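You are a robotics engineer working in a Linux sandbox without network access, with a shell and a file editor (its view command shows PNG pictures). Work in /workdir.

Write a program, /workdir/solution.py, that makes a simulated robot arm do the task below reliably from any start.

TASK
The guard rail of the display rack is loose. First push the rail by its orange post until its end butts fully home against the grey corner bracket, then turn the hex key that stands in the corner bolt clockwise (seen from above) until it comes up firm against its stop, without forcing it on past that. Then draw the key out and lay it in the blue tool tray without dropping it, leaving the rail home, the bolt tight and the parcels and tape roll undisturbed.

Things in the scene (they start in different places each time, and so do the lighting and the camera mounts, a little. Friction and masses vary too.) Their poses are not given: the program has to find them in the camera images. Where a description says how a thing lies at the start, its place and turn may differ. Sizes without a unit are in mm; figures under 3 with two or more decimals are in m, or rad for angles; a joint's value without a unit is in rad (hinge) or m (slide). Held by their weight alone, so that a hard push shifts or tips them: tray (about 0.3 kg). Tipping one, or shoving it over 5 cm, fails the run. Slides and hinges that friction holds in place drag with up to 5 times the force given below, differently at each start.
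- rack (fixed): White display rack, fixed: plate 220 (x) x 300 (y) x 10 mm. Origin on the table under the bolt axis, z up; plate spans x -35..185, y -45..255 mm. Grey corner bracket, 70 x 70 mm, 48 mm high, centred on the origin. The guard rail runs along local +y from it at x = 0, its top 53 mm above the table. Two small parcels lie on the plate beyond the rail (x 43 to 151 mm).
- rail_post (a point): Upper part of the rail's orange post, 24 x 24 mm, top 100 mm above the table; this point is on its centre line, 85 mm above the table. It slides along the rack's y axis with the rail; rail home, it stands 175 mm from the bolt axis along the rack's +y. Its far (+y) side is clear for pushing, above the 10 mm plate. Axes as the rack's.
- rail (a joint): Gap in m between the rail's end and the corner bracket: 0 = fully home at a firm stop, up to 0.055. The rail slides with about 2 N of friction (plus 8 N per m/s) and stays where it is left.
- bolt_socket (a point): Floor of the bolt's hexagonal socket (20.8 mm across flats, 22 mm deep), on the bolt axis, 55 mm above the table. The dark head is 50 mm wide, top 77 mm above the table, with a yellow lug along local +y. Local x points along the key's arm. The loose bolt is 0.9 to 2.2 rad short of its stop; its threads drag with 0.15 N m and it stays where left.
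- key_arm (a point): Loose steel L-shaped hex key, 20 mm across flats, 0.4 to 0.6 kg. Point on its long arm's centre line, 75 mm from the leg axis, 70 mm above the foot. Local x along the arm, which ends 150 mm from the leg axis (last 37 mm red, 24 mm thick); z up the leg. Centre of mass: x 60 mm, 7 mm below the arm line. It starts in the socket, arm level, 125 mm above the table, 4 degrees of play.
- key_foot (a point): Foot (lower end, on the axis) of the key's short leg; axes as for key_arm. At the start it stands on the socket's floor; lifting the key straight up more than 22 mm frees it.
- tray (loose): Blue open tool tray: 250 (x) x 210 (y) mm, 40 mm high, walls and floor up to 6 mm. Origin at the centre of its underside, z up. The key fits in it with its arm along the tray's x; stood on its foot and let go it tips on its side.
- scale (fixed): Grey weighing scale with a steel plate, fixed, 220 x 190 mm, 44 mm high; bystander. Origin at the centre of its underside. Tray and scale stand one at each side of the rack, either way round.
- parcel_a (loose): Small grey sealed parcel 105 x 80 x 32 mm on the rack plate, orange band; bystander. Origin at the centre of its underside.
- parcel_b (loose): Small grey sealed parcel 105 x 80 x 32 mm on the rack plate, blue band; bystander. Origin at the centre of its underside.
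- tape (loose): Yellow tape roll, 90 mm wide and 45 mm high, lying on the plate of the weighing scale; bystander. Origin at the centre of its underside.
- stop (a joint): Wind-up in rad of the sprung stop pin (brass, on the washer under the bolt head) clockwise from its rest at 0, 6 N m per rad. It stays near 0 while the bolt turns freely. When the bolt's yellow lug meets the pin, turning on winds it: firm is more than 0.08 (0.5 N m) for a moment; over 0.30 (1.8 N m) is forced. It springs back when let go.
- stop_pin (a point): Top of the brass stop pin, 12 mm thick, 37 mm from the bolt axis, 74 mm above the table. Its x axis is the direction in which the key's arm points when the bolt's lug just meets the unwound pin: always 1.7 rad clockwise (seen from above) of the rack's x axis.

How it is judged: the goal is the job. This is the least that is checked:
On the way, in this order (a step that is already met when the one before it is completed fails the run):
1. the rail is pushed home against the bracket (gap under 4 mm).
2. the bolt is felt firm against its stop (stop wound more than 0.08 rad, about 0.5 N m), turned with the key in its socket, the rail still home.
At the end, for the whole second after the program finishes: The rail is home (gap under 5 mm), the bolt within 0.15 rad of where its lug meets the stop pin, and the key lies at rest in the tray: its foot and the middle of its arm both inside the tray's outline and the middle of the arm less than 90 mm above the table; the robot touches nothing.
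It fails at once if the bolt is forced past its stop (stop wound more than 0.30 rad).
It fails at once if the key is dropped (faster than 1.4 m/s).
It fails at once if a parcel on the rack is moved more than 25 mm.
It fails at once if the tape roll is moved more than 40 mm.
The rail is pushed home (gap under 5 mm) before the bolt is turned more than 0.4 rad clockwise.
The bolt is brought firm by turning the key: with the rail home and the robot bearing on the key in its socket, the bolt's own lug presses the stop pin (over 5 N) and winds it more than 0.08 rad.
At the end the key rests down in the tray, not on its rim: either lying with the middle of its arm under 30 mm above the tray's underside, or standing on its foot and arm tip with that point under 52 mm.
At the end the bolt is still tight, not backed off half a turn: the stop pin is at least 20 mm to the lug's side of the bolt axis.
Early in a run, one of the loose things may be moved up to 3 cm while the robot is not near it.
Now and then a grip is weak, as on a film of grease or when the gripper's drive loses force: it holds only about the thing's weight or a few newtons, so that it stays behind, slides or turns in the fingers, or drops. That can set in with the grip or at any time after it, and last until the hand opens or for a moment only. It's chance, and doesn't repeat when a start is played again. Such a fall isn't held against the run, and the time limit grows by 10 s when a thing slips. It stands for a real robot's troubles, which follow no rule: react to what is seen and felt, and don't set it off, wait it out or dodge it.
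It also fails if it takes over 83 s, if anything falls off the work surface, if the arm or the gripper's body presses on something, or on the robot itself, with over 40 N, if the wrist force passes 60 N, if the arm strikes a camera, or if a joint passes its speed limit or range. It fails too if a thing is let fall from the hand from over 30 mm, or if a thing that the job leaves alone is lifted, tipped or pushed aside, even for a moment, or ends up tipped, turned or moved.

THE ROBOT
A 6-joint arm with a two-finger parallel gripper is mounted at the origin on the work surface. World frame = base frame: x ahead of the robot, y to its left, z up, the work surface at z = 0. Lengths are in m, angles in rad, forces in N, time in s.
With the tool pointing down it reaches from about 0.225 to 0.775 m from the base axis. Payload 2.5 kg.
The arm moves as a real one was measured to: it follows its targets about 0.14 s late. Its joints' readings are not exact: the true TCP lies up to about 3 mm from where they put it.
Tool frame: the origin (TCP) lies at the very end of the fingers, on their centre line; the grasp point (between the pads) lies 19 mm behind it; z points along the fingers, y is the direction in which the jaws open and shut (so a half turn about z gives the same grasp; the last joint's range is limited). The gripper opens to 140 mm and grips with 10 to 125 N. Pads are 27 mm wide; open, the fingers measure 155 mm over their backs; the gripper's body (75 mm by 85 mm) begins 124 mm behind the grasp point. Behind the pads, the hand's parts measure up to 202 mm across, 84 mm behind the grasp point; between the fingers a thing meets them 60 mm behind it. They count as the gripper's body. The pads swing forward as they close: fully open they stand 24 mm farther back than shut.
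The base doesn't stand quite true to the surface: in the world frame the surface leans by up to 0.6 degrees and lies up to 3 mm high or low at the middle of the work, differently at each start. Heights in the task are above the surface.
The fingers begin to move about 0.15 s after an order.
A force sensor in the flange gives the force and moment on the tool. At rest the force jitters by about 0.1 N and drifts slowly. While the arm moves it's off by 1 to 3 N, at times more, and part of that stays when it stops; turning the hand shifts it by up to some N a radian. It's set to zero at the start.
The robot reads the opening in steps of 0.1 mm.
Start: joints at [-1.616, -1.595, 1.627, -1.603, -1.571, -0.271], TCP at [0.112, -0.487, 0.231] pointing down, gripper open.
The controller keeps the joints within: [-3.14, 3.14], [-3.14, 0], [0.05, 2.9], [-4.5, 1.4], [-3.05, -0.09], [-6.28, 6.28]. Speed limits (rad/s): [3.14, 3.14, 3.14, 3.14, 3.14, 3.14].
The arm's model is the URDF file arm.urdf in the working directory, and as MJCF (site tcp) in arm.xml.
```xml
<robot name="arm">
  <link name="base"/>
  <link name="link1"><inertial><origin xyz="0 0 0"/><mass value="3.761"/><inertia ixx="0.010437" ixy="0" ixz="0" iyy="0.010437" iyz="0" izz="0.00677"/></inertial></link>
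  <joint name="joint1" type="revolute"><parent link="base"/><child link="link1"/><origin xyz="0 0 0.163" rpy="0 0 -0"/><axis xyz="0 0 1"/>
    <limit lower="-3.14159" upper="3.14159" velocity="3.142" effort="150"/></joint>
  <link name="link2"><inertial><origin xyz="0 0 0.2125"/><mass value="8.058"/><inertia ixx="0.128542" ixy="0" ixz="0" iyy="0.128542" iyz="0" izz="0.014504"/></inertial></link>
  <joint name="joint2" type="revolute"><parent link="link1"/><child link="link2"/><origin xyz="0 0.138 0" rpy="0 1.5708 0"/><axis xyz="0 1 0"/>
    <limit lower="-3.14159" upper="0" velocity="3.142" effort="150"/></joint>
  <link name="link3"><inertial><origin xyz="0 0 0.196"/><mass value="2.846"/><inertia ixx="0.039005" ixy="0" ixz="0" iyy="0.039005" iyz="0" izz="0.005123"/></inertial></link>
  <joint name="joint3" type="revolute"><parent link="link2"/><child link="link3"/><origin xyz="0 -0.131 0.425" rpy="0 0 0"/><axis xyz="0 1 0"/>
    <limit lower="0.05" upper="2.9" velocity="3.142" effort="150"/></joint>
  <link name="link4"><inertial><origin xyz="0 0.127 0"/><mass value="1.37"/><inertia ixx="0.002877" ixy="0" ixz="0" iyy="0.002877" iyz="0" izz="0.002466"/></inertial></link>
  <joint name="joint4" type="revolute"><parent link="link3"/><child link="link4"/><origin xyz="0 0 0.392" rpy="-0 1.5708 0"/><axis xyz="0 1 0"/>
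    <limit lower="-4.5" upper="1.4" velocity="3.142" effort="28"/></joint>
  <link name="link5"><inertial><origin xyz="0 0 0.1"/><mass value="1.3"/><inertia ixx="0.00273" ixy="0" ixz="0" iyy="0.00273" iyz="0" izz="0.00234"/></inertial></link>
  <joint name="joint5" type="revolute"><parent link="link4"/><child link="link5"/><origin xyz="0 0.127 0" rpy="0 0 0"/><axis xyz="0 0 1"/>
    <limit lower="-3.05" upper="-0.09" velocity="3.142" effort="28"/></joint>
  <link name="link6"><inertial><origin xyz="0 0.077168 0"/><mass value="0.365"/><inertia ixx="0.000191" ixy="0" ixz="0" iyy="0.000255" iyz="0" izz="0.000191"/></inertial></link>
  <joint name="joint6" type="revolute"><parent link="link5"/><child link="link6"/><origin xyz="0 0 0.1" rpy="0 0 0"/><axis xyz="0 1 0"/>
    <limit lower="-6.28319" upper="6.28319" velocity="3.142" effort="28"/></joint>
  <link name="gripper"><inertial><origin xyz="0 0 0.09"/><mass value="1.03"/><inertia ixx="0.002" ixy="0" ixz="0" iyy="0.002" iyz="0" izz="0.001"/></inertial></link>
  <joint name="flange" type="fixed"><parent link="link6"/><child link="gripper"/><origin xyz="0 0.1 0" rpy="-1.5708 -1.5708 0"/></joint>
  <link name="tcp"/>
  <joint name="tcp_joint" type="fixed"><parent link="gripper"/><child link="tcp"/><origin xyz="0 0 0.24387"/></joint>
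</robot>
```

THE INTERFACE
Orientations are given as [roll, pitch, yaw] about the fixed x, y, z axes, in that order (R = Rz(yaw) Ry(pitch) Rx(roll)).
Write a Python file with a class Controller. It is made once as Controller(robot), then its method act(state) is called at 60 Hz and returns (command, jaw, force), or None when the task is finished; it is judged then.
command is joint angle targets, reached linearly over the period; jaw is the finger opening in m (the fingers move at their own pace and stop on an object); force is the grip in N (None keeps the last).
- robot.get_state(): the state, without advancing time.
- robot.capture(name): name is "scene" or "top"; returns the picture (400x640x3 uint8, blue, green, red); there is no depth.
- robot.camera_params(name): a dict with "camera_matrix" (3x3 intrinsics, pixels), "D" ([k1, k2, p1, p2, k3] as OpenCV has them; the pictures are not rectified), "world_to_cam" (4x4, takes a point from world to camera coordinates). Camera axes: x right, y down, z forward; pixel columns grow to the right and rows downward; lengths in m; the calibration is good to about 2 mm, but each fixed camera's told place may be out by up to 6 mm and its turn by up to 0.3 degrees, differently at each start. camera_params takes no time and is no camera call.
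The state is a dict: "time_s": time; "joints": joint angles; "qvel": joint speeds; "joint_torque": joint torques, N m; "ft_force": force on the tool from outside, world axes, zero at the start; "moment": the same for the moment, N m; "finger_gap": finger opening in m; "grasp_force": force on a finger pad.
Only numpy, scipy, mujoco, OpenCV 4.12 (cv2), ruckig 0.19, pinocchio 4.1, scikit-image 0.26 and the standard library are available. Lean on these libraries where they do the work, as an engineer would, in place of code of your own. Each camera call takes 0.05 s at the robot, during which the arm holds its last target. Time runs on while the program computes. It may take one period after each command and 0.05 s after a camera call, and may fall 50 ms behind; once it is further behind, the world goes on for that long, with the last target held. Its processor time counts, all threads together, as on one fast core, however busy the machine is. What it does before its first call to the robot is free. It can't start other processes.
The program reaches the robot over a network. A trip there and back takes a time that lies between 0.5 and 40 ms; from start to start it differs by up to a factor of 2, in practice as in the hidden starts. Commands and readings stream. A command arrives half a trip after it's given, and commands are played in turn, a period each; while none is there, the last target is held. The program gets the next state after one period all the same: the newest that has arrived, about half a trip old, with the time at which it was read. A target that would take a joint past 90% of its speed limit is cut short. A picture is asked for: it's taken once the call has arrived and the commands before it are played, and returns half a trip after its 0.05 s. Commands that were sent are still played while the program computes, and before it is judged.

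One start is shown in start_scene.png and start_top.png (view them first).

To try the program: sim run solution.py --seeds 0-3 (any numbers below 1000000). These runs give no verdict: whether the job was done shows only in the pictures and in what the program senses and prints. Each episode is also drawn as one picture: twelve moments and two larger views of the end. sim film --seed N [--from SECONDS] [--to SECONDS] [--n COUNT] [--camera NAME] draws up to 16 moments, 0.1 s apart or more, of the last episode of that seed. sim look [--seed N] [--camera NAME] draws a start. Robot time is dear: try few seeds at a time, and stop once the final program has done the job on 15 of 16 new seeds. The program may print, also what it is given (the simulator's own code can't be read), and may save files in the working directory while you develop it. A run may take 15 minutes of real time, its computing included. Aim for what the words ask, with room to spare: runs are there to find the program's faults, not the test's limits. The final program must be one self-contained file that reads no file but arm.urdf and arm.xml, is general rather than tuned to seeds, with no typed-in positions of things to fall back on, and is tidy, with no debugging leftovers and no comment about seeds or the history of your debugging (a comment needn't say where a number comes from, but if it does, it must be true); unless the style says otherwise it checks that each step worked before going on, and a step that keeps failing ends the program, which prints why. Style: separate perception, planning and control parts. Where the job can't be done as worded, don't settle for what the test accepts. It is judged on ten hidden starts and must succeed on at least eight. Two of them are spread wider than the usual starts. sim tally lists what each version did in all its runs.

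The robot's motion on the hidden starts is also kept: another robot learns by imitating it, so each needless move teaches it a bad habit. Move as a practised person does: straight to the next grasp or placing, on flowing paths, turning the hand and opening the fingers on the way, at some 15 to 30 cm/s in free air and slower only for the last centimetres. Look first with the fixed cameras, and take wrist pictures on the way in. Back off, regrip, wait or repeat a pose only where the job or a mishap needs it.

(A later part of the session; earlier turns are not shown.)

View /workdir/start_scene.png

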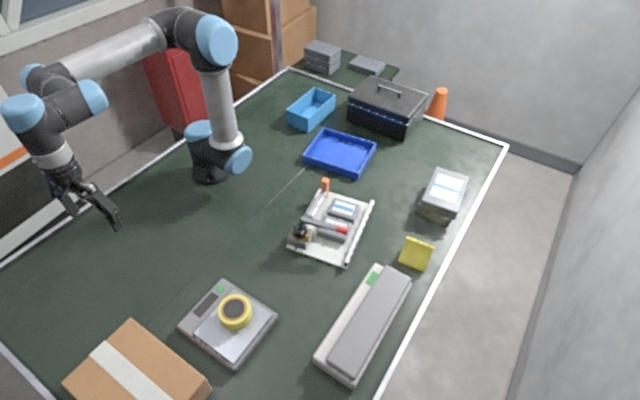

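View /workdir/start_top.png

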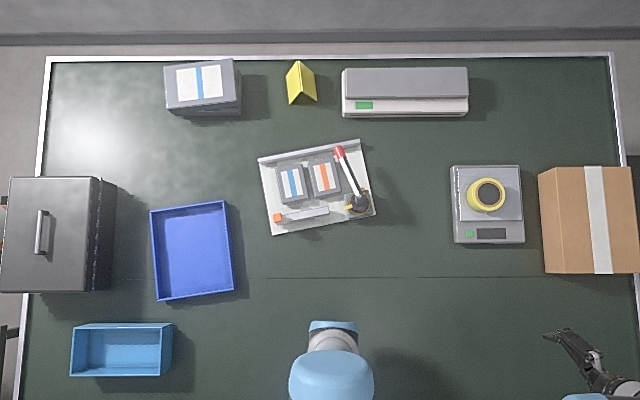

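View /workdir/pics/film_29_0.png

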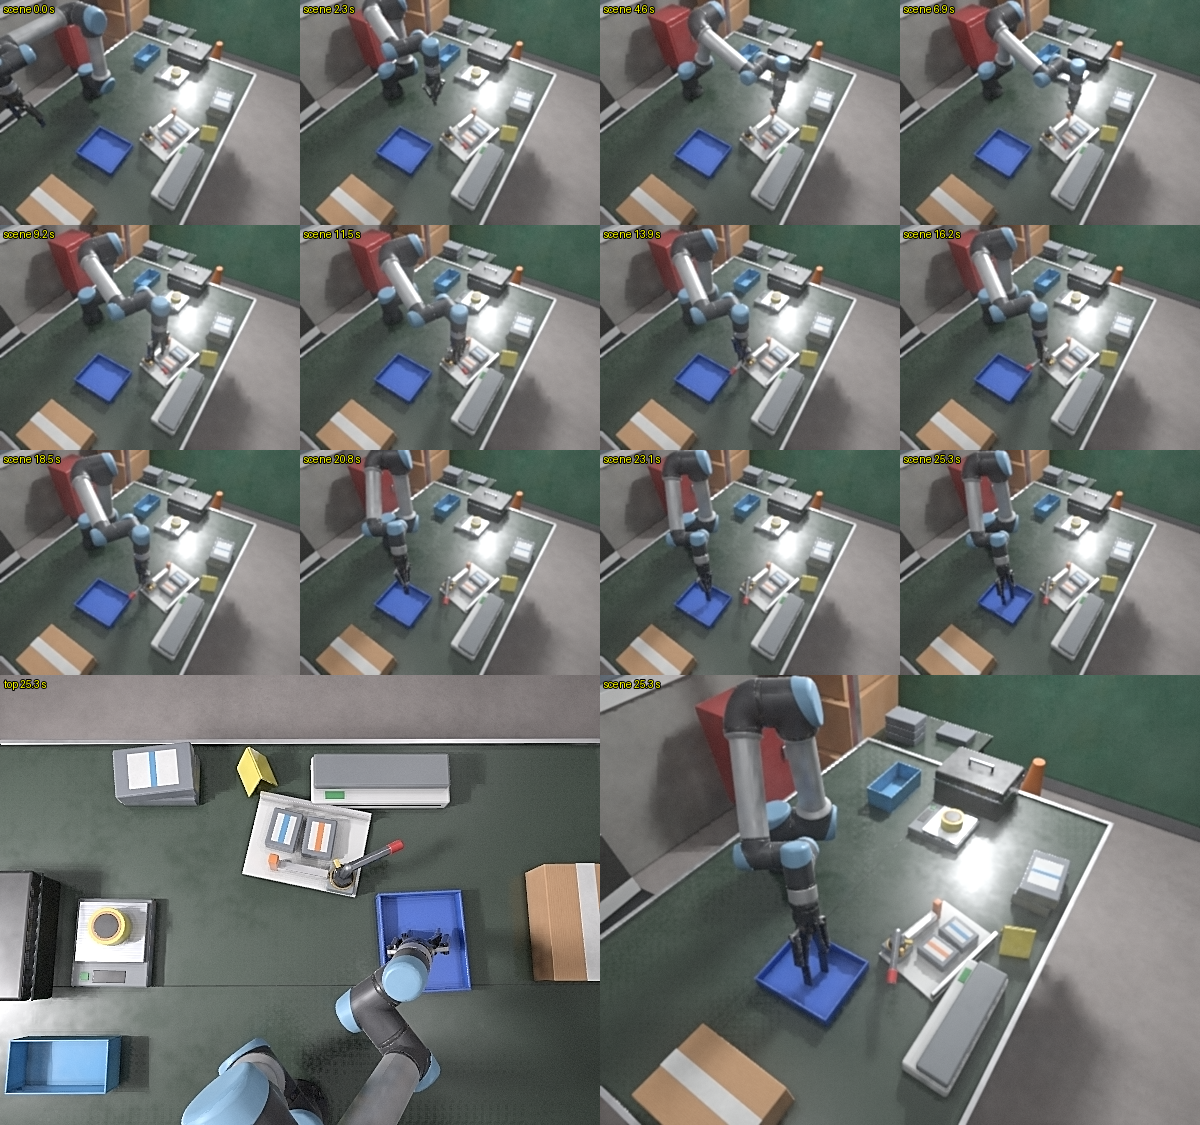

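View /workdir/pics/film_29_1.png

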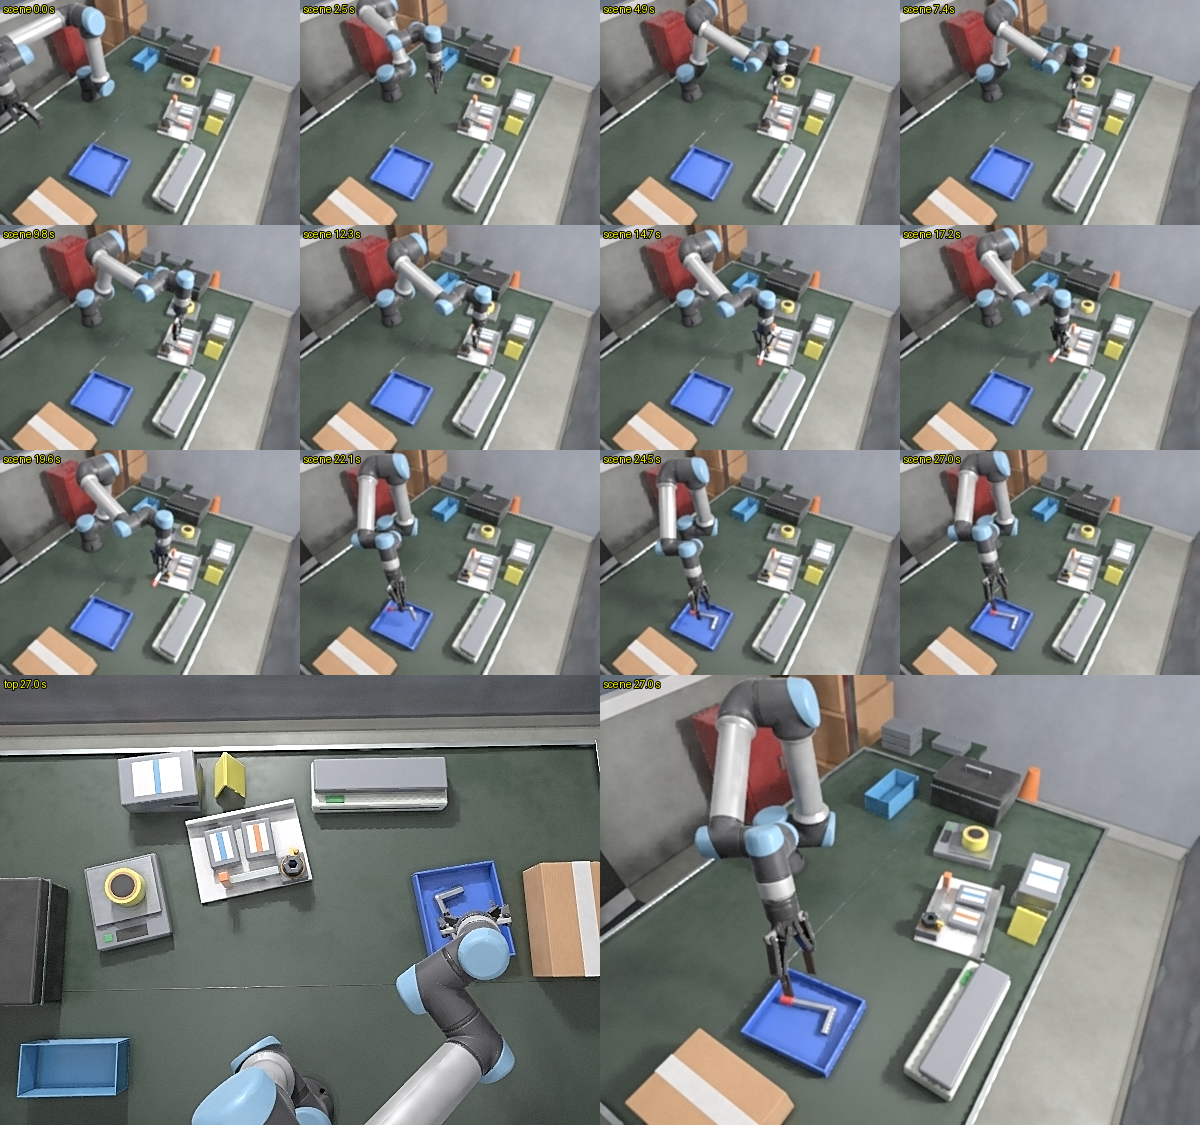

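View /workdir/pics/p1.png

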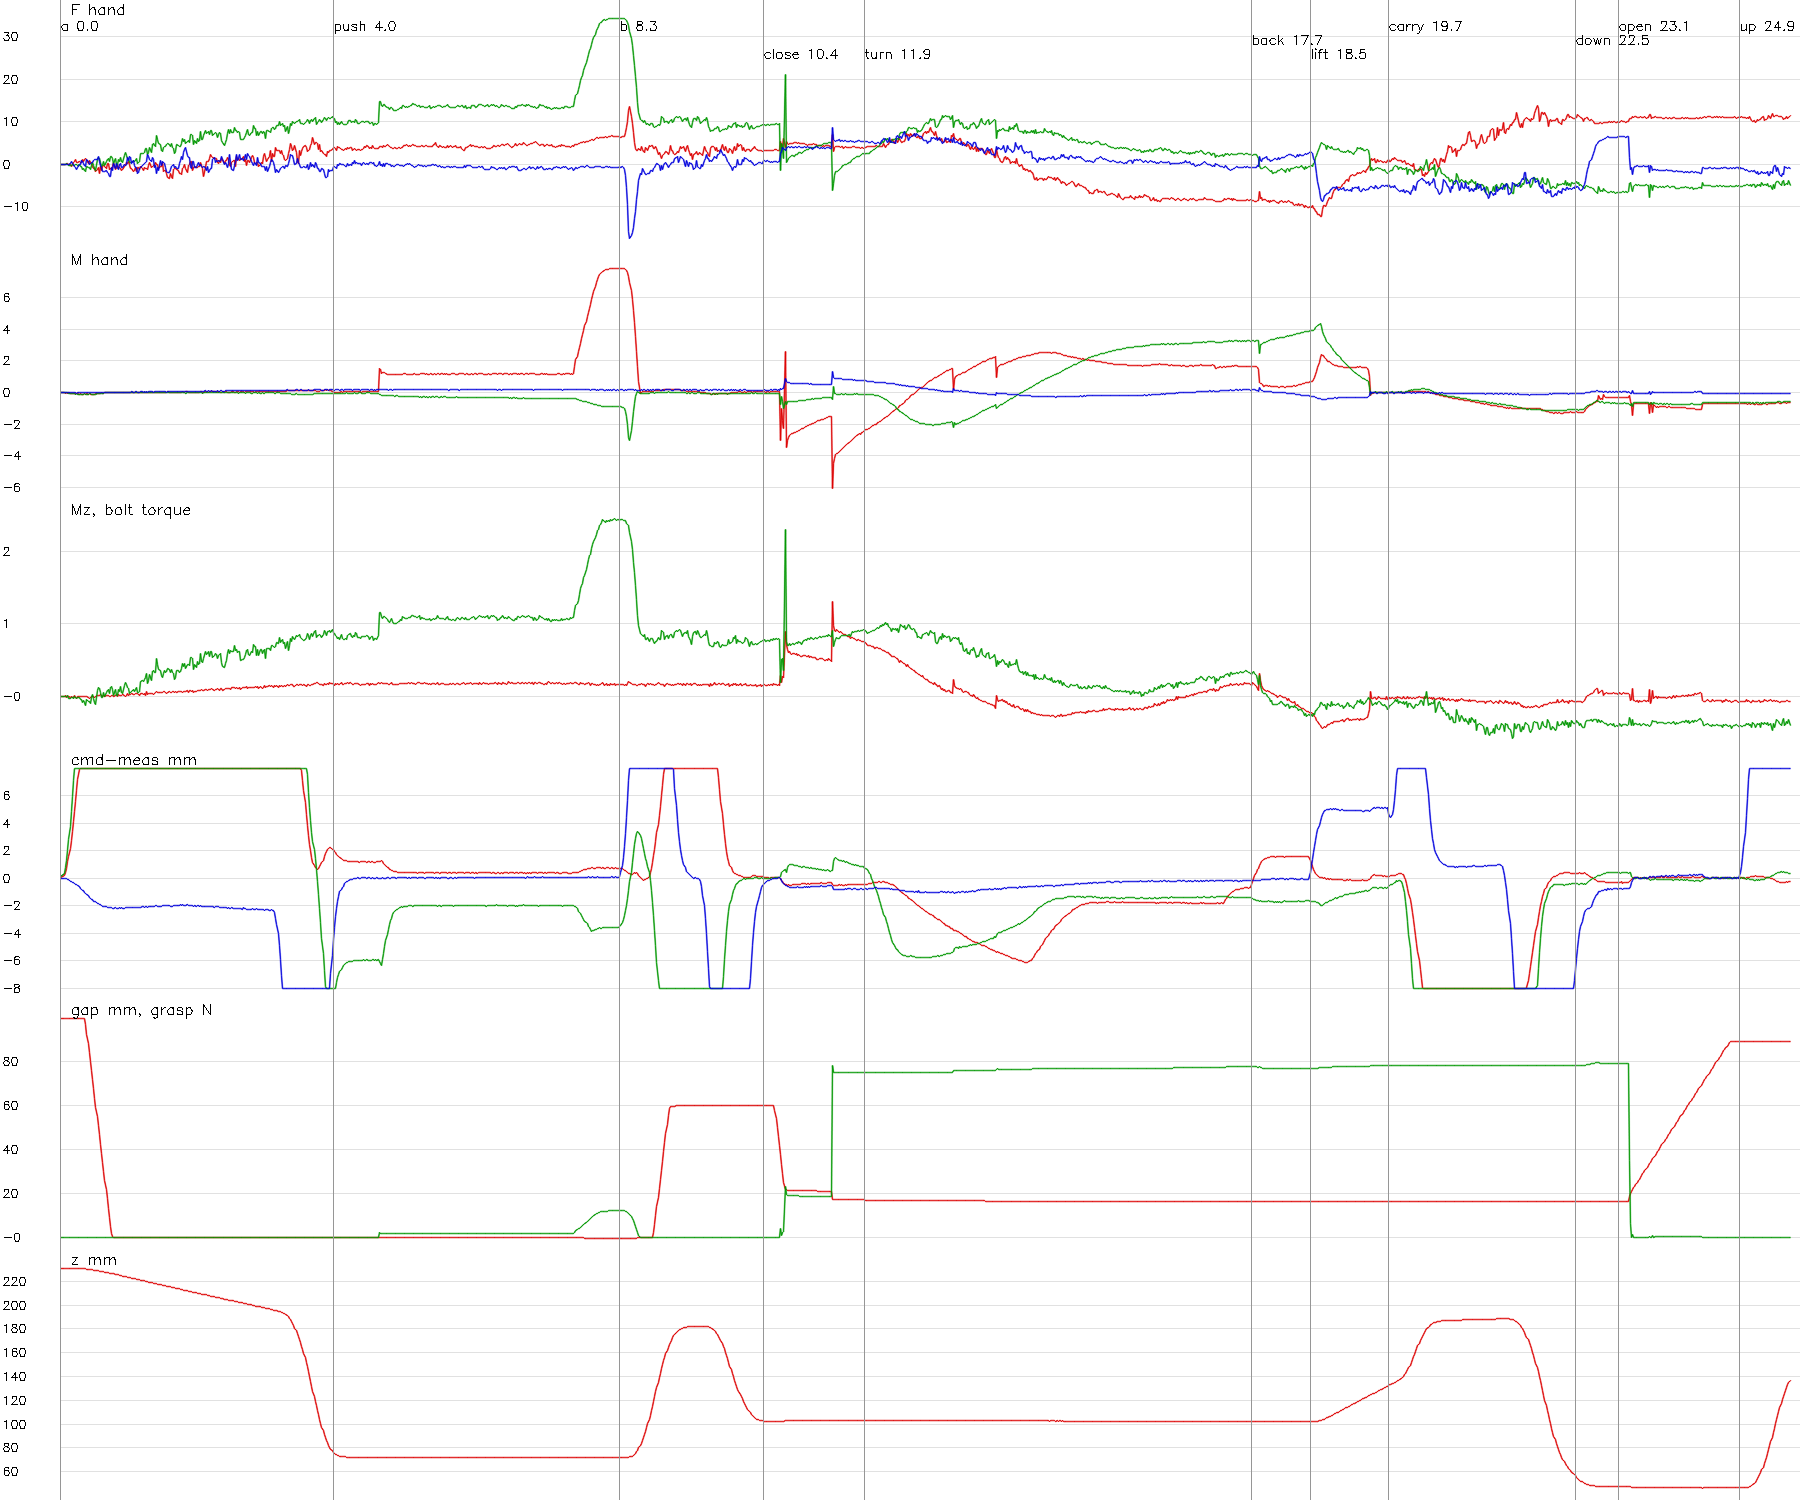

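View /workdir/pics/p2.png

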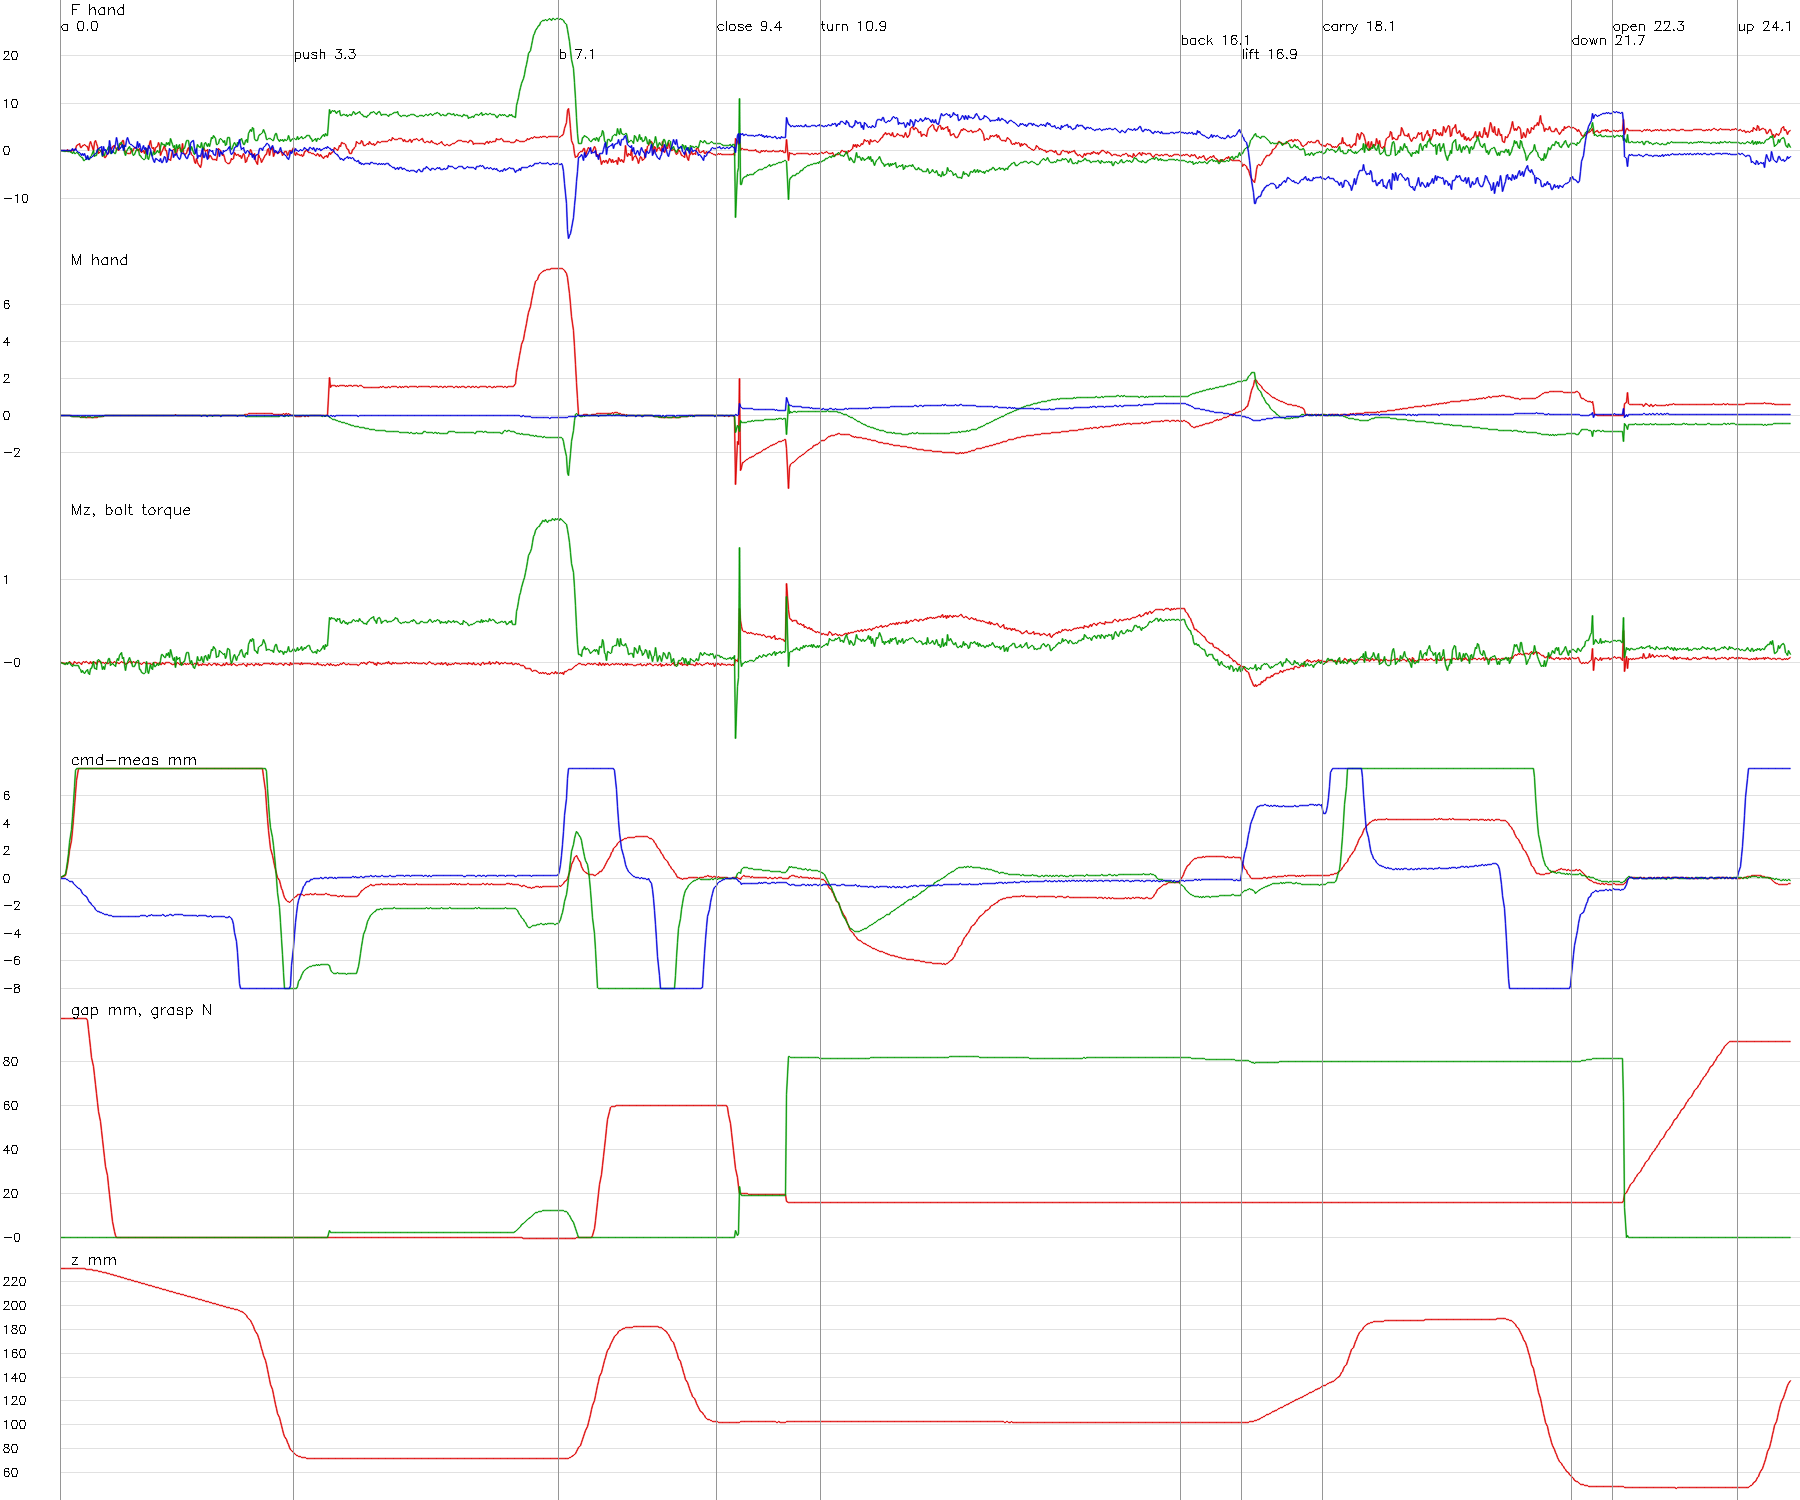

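```bash
cd /workdir; sim film --seed 0 --from 15.5 --to 20.5 --n 12; sim film --seed 1 --from 22.4 --to 25 --n 12;  cat > an.py <<'E'
import pickle,numpy as np,sys
np.set_printoptions(precision=2,suppress=True,linewidth=200)
for f,stop in(('1993695',-1.5047),('1439201',-1.8842)):
    L=pickle.load(open(f'logs/{f}.pkl','rb'))
    for l in L[::12]:
        if l[0] in('close','turn','back','lift'):
            y=l[3][3];R=np.array([[np.cos(y),np.sin(y),0],[-np.sin(y),np.cos(y),0],[0,0,1]]);F=R@l[4];M=R@l[5]
            c=l[2][:2]-.0661*np.array([np.cos(l[2][3]),np.sin(l[2][3])])
            print(l[0],'%.1f %.3f'%(l[1],y-stop),F,M,'tau %.2f %.2f'%(M[2]+.066*M[0]/.35,M[2]+.066*F[1]),c*1e3,'%.1f'%(l[6]*1e3))
E
python an.py
```

```text
picture: /workdir/pics/part_0_0.png
picture: /workdir/pics/part_1_1.png
close 10.4 1.608 [3.18 9.37 0.92] [ 0.06 -0.04  0.17] tau 0.18 0.79 [600.01  24.18] 60.1
close 10.7 1.608 [3.25 9.42 0.68] [ 0.05 -0.05  0.17] tau 0.18 0.79 [600.02  24.19] 45.9
close 10.8 1.608 [4.92 2.09 4.08] [-2.61 -0.57  0.58] tau 0.09 0.72 [600.18  23.79] 21.4
close 11.1 1.608 [4.74 3.35 4.01] [-2.17 -0.49  0.56] tau 0.15 0.78 [600.38  23.28] 21.4
close 11.2 1.608 [4.52 4.38 3.93] [-1.78 -0.37  0.52] tau 0.18 0.81 [600.55  22.87] 21.3
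close 11.4 1.609 [ 6.88 -6.15  8.64] [-6.02 -0.43  1.31] tau 0.18 0.91 [600.7   22.46] 17.6
close 11.7 1.608 [ 4.09 -0.07  5.48] [-3.33 -0.08  0.85] tau 0.22 0.85 [600.86  21.63] 17.3
close 11.8 1.608 [3.89 1.84 5.61] [-2.6  -0.11  0.77] tau 0.28 0.90 [601.    20.99] 17.3
turn 12.1 1.607 [4.09 3.28 5.29] [-2.08 -0.12  0.69] tau 0.30 0.91 [601.12  20.47] 17.2
turn 12.2 1.576 [4.3  5.8  5.56] [-1.53 -0.44  0.6 ] tau 0.32 0.99 [601.25  20.11] 17.2
turn 12.4 1.491 [6.07 7.06 6.25] [-0.82 -1.16  0.48] tau 0.32 0.94 [601.49  19.83] 17.0
turn 12.7 1.374 [6.92 8.55 6.71] [-0.09 -1.75  0.37] tau 0.35 0.93 [601.87  19.66] 17.0
turn 12.8 1.255 [7.21 9.92 5.48] [ 0.6  -1.99  0.23] tau 0.35 0.89 [602.36  19.47] 16.9
turn 13.1 1.135 [ 5.52 10.52  5.69] [ 1.12 -2.    0.13] tau 0.34 0.83 [602.97  19.28] 16.9
turn 13.2 1.015 [7.15 8.63 6.23] [ 0.18 -2.19  0.24] tau 0.28 0.81 [603.58  19.12] 16.8
turn 13.4 0.895 [4.74 8.24 5.27] [ 1.38 -1.68  0.06] tau 0.32 0.60 [604.17  18.78] 16.8
turn 13.7 0.775 [ 3.68 10.31  3.26] [ 1.85 -1.24 -0.04] tau 0.31 0.64 [604.69  18.4 ] 16.8
turn 13.8 0.655 [ 1.51 10.6   1.96] [ 2.22 -0.81 -0.12] tau 0.30 0.58 [605.24  18.04] 16.6
turn 14.1 0.535 [1.65 7.84 4.32] [ 1.92 -0.51 -0.09] tau 0.27 0.43 [605.65  17.57] 16.6
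turn 14.2 0.415 [0.07 7.65 4.44] [ 2.23 -0.02 -0.17] tau 0.25 0.34 [606.08  17.12] 16.6
turn 14.4 0.296 [-3.49  7.2   1.38] [ 2.46  0.47 -0.23] tau 0.23 0.24 [606.41  16.72] 16.6
turn 14.7 0.199 [-2.79  7.38  1.66] [ 2.53  0.94 -0.25] tau 0.22 0.23 [606.73  16.41] 16.6
turn 14.8 0.133 [-4.41  6.78  2.3 ] [ 2.44  1.34 -0.24] tau 0.22 0.20 [607.06  16.05] 16.6
turn 15.1 0.089 [-5.27  5.64  1.46] [ 2.21  1.77 -0.22] tau 0.20 0.15 [607.3   15.72] 16.6
turn 15.2 0.059 [-6.22  5.21  0.72] [ 2.09  2.2  -0.18] tau 0.21 0.16 [607.49  15.44] 16.6
turn 15.4 0.035 [-6.59  4.61  1.36] [ 1.92  2.45 -0.19] tau 0.17 0.12 [607.66  15.24] 16.6
turn 15.7 0.011 [-7.27  3.8   0.62] [ 1.81  2.69 -0.16] tau 0.18 0.09 [607.77  15.07] 16.6
turn 15.8 -0.013 [-7.85  3.49  1.01] [ 1.73  2.84 -0.15] tau 0.18 0.08 [607.86  14.95] 16.6
turn 16.1 -0.037 [-7.74  3.03  0.73] [ 1.68  2.95 -0.17] tau 0.15 0.03 [607.93  14.82] 16.6
turn 16.2 -0.061 [-8.29  3.37  0.21] [ 1.78  3.03 -0.12] tau 0.21 0.10 [608.    14.69] 16.6
turn 16.4 -0.085 [-8.2   3.5   0.41] [ 1.75  3.07 -0.05] tau 0.28 0.18 [608.11  14.59] 16.6
turn 16.6 -0.109 [-8.34  2.82  0.53] [ 1.69  3.12 -0.01] tau 0.31 0.18 [608.19  14.48] 16.6
turn 16.9 -0.133 [-8.39  3.   -0.32] [1.73 3.17 0.05] tau 0.38 0.25 [608.27  14.37] 16.6
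turn 17.1 -0.157 [-8.33  2.66 -0.04] [1.72 3.23 0.11] tau 0.43 0.28 [608.37  14.24] 16.6
turn 17.2 -0.181 [-8.46  1.95 -0.63] [1.62 3.21 0.14] tau 0.44 0.27 [608.43  14.15] 16.6
turn 17.4 -0.197 [-8.56  2.31 -0.45] [1.69 3.27 0.19] tau 0.50 0.34 [608.43  14.15] 16.6
turn 17.6 -0.199 [-8.3   2.3  -0.73] [1.68 3.25 0.16] tau 0.48 0.32 [608.43  14.15] 16.6
back 17.9 -0.186 [-8.31 -0.81  1.43] [0.41 3.17 0.1 ] tau 0.17 0.04 [608.41  14.03] 16.6
back 18.1 -0.150 [-8.98 -1.54  1.22] [ 0.37  3.47 -0.  ] tau 0.07 -0.10 [608.19  13.97] 16.6
back 18.2 -0.110 [-8.91 -0.98  2.34] [ 0.41  3.64 -0.07] tau 0.01 -0.13 [607.96  13.92] 16.6
back 18.4 -0.070 [-10.06  -1.2    2.23] [ 0.59  3.83 -0.18] tau -0.06 -0.25 [607.74  13.92] 16.5
lift 18.6 -0.034 [-11.71   2.76  -4.08] [ 1.61  4.24 -0.35] tau -0.04 -0.16 [607.57  13.99] 16.5
lift 18.9 -0.027 [-7.94  4.26 -5.83] [ 1.84  2.86 -0.35] tau 0.00 -0.06 [607.71  14.03] 16.5
lift 19.1 -0.027 [-4.55  3.07 -6.12] [ 1.6   1.89 -0.33] tau -0.03 -0.13 [607.78  13.72] 16.5
lift 19.2 -0.027 [-2.06  3.81 -5.26] [ 1.62  1.1  -0.32] tau -0.01 -0.07 [607.84  13.19] 16.5
lift 19.4 -0.027 [ 1.31 -0.7  -5.09] [ 0.04  0.03 -0.03] tau -0.02 -0.07 [607.88  12.52] 16.5
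lift 19.6 -0.027 [ 0.47 -1.61 -5.05] [ 0.02  0.03 -0.03] tau -0.03 -0.14 [607.61  11.7 ] 16.5
close 9.5 1.264 [-0.75  1.53  0.89] [-0.01 -0.02 -0.02] tau -0.02 0.09 [ 484.06 -206.76] 60.1
close 9.7 1.264 [-0.67  1.24  0.74] [-0.03 -0.01 -0.03] tau -0.03 0.05 [ 484.06 -206.81] 39.7
close 9.9 1.264 [ 0.19 -5.13  3.25] [-2.37 -0.33  0.36] tau -0.09 0.02 [ 483.9  -207.28] 19.9
close 10.1 1.264 [-0.02 -3.93  3.33] [-1.94 -0.26  0.32] tau -0.04 0.06 [ 483.68 -207.73] 19.8
close 10.3 1.264 [-0.08 -2.95  2.91] [-1.53 -0.22  0.28] tau -0.01 0.09 [ 483.52 -208.09] 19.8
close 10.5 1.264 [-0.39 -6.3   5.58] [-2.83  0.13  0.54] tau 0.01 0.13 [ 483.35 -208.46] 16.1
close 10.7 1.264 [-0.64 -3.8   5.07] [-2.1   0.21  0.46] tau 0.06 0.21 [ 483.07 -208.9 ] 16.1
close 10.9 1.264 [-0.75 -2.56  5.42] [-1.55  0.23  0.38] tau 0.09 0.21 [ 482.89 -209.22] 16.1
turn 11.1 1.262 [-0.56 -1.34  5.39] [-1.11  0.22  0.36] tau 0.15 0.27 [ 482.76 -209.47] 16.1
turn 11.3 1.225 [-0.08 -0.57  5.53] [-1.01  0.05  0.35] tau 0.16 0.31 [ 482.68 -209.66] 16.1
turn 11.5 1.133 [ 0.96 -1.31  5.95] [-1.2  -0.35  0.37] tau 0.14 0.29 [ 482.62 -209.93] 16.1
turn 11.7 1.015 [ 1.92 -1.89  5.41] [-1.34 -0.66  0.42] tau 0.16 0.29 [ 482.62 -210.29] 16.1
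turn 11.9 0.895 [ 3.5  -2.96  6.01] [-1.52 -0.9   0.44] tau 0.15 0.24 [ 482.58 -210.73] 16.1
turn 12.1 0.775 [ 3.21 -3.37  5.72] [-1.65 -0.98  0.47] tau 0.16 0.25 [ 482.49 -211.24] 16.1
turn 12.3 0.655 [ 4.42 -3.64  5.72] [-1.78 -0.97  0.52] tau 0.19 0.28 [ 482.36 -211.78] 16.1
turn 12.5 0.535 [ 4.68 -4.29  6.78] [-1.9  -0.97  0.53] tau 0.17 0.25 [ 482.12 -212.32] 16.1
turn 12.7 0.415 [ 4.92 -4.38  7.4 ] [-1.98 -0.97  0.58] tau 0.20 0.29 [ 481.8  -212.92] 16.1
turn 12.9 0.297 [ 2.84 -5.25  7.46] [-2.04 -0.9   0.56] tau 0.17 0.21 [ 481.44 -213.4 ] 16.1
turn 13.1 0.200 [ 4.25 -4.4   6.97] [-1.93 -0.8   0.54] tau 0.17 0.25 [ 480.99 -213.85] 16.1
turn 13.3 0.133 [ 2.16 -4.72  7.38] [-1.74 -0.52  0.5 ] tau 0.17 0.18 [ 480.59 -214.26] 16.1
turn 13.5 0.089 [ 3.16 -3.84  7.02] [-1.51 -0.15  0.44] tau 0.16 0.19 [ 480.22 -214.58] 16.1
turn 13.7 0.059 [ 1.4  -2.76  6.19] [-1.3   0.21  0.42] tau 0.17 0.24 [ 479.9  -214.83] 16.1
turn 13.9 0.034 [ 1.28 -2.18  5.09] [-1.11  0.52  0.39] tau 0.18 0.24 [ 479.67 -215.04] 16.1
turn 14.1 0.010 [ 0.45 -2.37  5.46] [-1.01  0.72  0.33] tau 0.14 0.17 [ 479.45 -215.17] 16.1
turn 14.3 -0.014 [-0.28 -2.31  5.26] [-0.95  0.86  0.34] tau 0.16 0.19 [ 479.29 -215.27] 16.1
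turn 14.5 -0.038 [-0.5  -2.4   4.97] [-0.86  0.91  0.39] tau 0.23 0.24 [ 479.14 -215.35] 16.1
turn 14.7 -0.061 [-1.4  -2.01  5.41] [-0.75  0.97  0.43] tau 0.28 0.29 [ 478.98 -215.39] 16.1
turn 14.9 -0.085 [-0.66 -2.27  4.49] [-0.67  1.01  0.45] tau 0.32 0.30 [ 478.83 -215.43] 16.1
turn 15.1 -0.109 [-0.59 -2.43  4.68] [-0.6   1.01  0.48] tau 0.37 0.32 [ 478.67 -215.49] 16.1
turn 15.3 -0.133 [-0.84 -2.49  3.9 ] [-0.46  1.09  0.52] tau 0.43 0.36 [ 478.51 -215.49] 16.1
turn 15.5 -0.157 [-0.73 -2.06  4.46] [-0.44  1.01  0.56] tau 0.48 0.42 [ 478.4 -215.5] 16.1
turn 15.7 -0.181 [-1.07 -1.68  3.85] [-0.32  1.04  0.6 ] tau 0.53 0.48 [ 478.26 -215.53] 16.1
turn 15.9 -0.198 [-0.87 -2.    3.7 ] [-0.28  1.03  0.65] tau 0.60 0.52 [ 478.26 -215.53] 16.1
turn 16.1 -0.200 [-0.95 -2.03  3.95] [-0.31  1.02  0.65] tau 0.59 0.51 [ 478.26 -215.53] 16.1
back 16.3 -0.189 [-1.04 -2.85  3.35] [-0.66  1.18  0.44] tau 0.32 0.25 [ 478.14 -215.53] 16.1
back 16.5 -0.152 [-1.57 -2.73  2.72] [-0.44  1.41  0.26] tau 0.18 0.08 [ 478.01 -215.49] 16.1
back 16.7 -0.113 [-2.23 -1.89  2.6 ] [-0.2   1.56  0.14] tau 0.10 0.01 [ 477.91 -215.44] 16.1
back 16.9 -0.073 [-2.15 -1.16  3.21] [0.14 1.77 0.01] tau 0.04 -0.06 [ 477.82 -215.41] 16.1
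lift 17.1 -0.036 [-4.86  1.3  -2.06] [ 0.88  2.17 -0.15] tau 0.02 -0.06 [ 477.89 -215.33] 16.1
lift 17.3 -0.028 [-2.05  2.94 -8.36] [ 1.43  0.96 -0.21] tau 0.06 -0.02 [ 478.22 -215.24] 16.1
lift 17.5 -0.028 [ 1.25  1.6  -7.79] [ 0.85  0.03 -0.12] tau 0.04 -0.02 [ 478.37 -215.42] 16.1
lift 17.7 -0.028 [ 2.27  0.66 -6.39] [ 0.57 -0.13 -0.06] tau 0.04 -0.02 [ 478.43 -215.75] 16.1
lift 17.9 -0.028 [ 1.36 -0.95 -5.47] [0.05 0.03 0.02] tau 0.03 -0.05 [ 478.41 -216.05] 16.1
lift 18.1 -0.028 [ 1.61 -0.19 -5.68] [0.04 0.02 0.02] tau 0.03 0.01 [ 478.31 -216.33] 16.1
```

View /workdir/pics/part_0_0.png

View /workdir/pics/part_1_1.png

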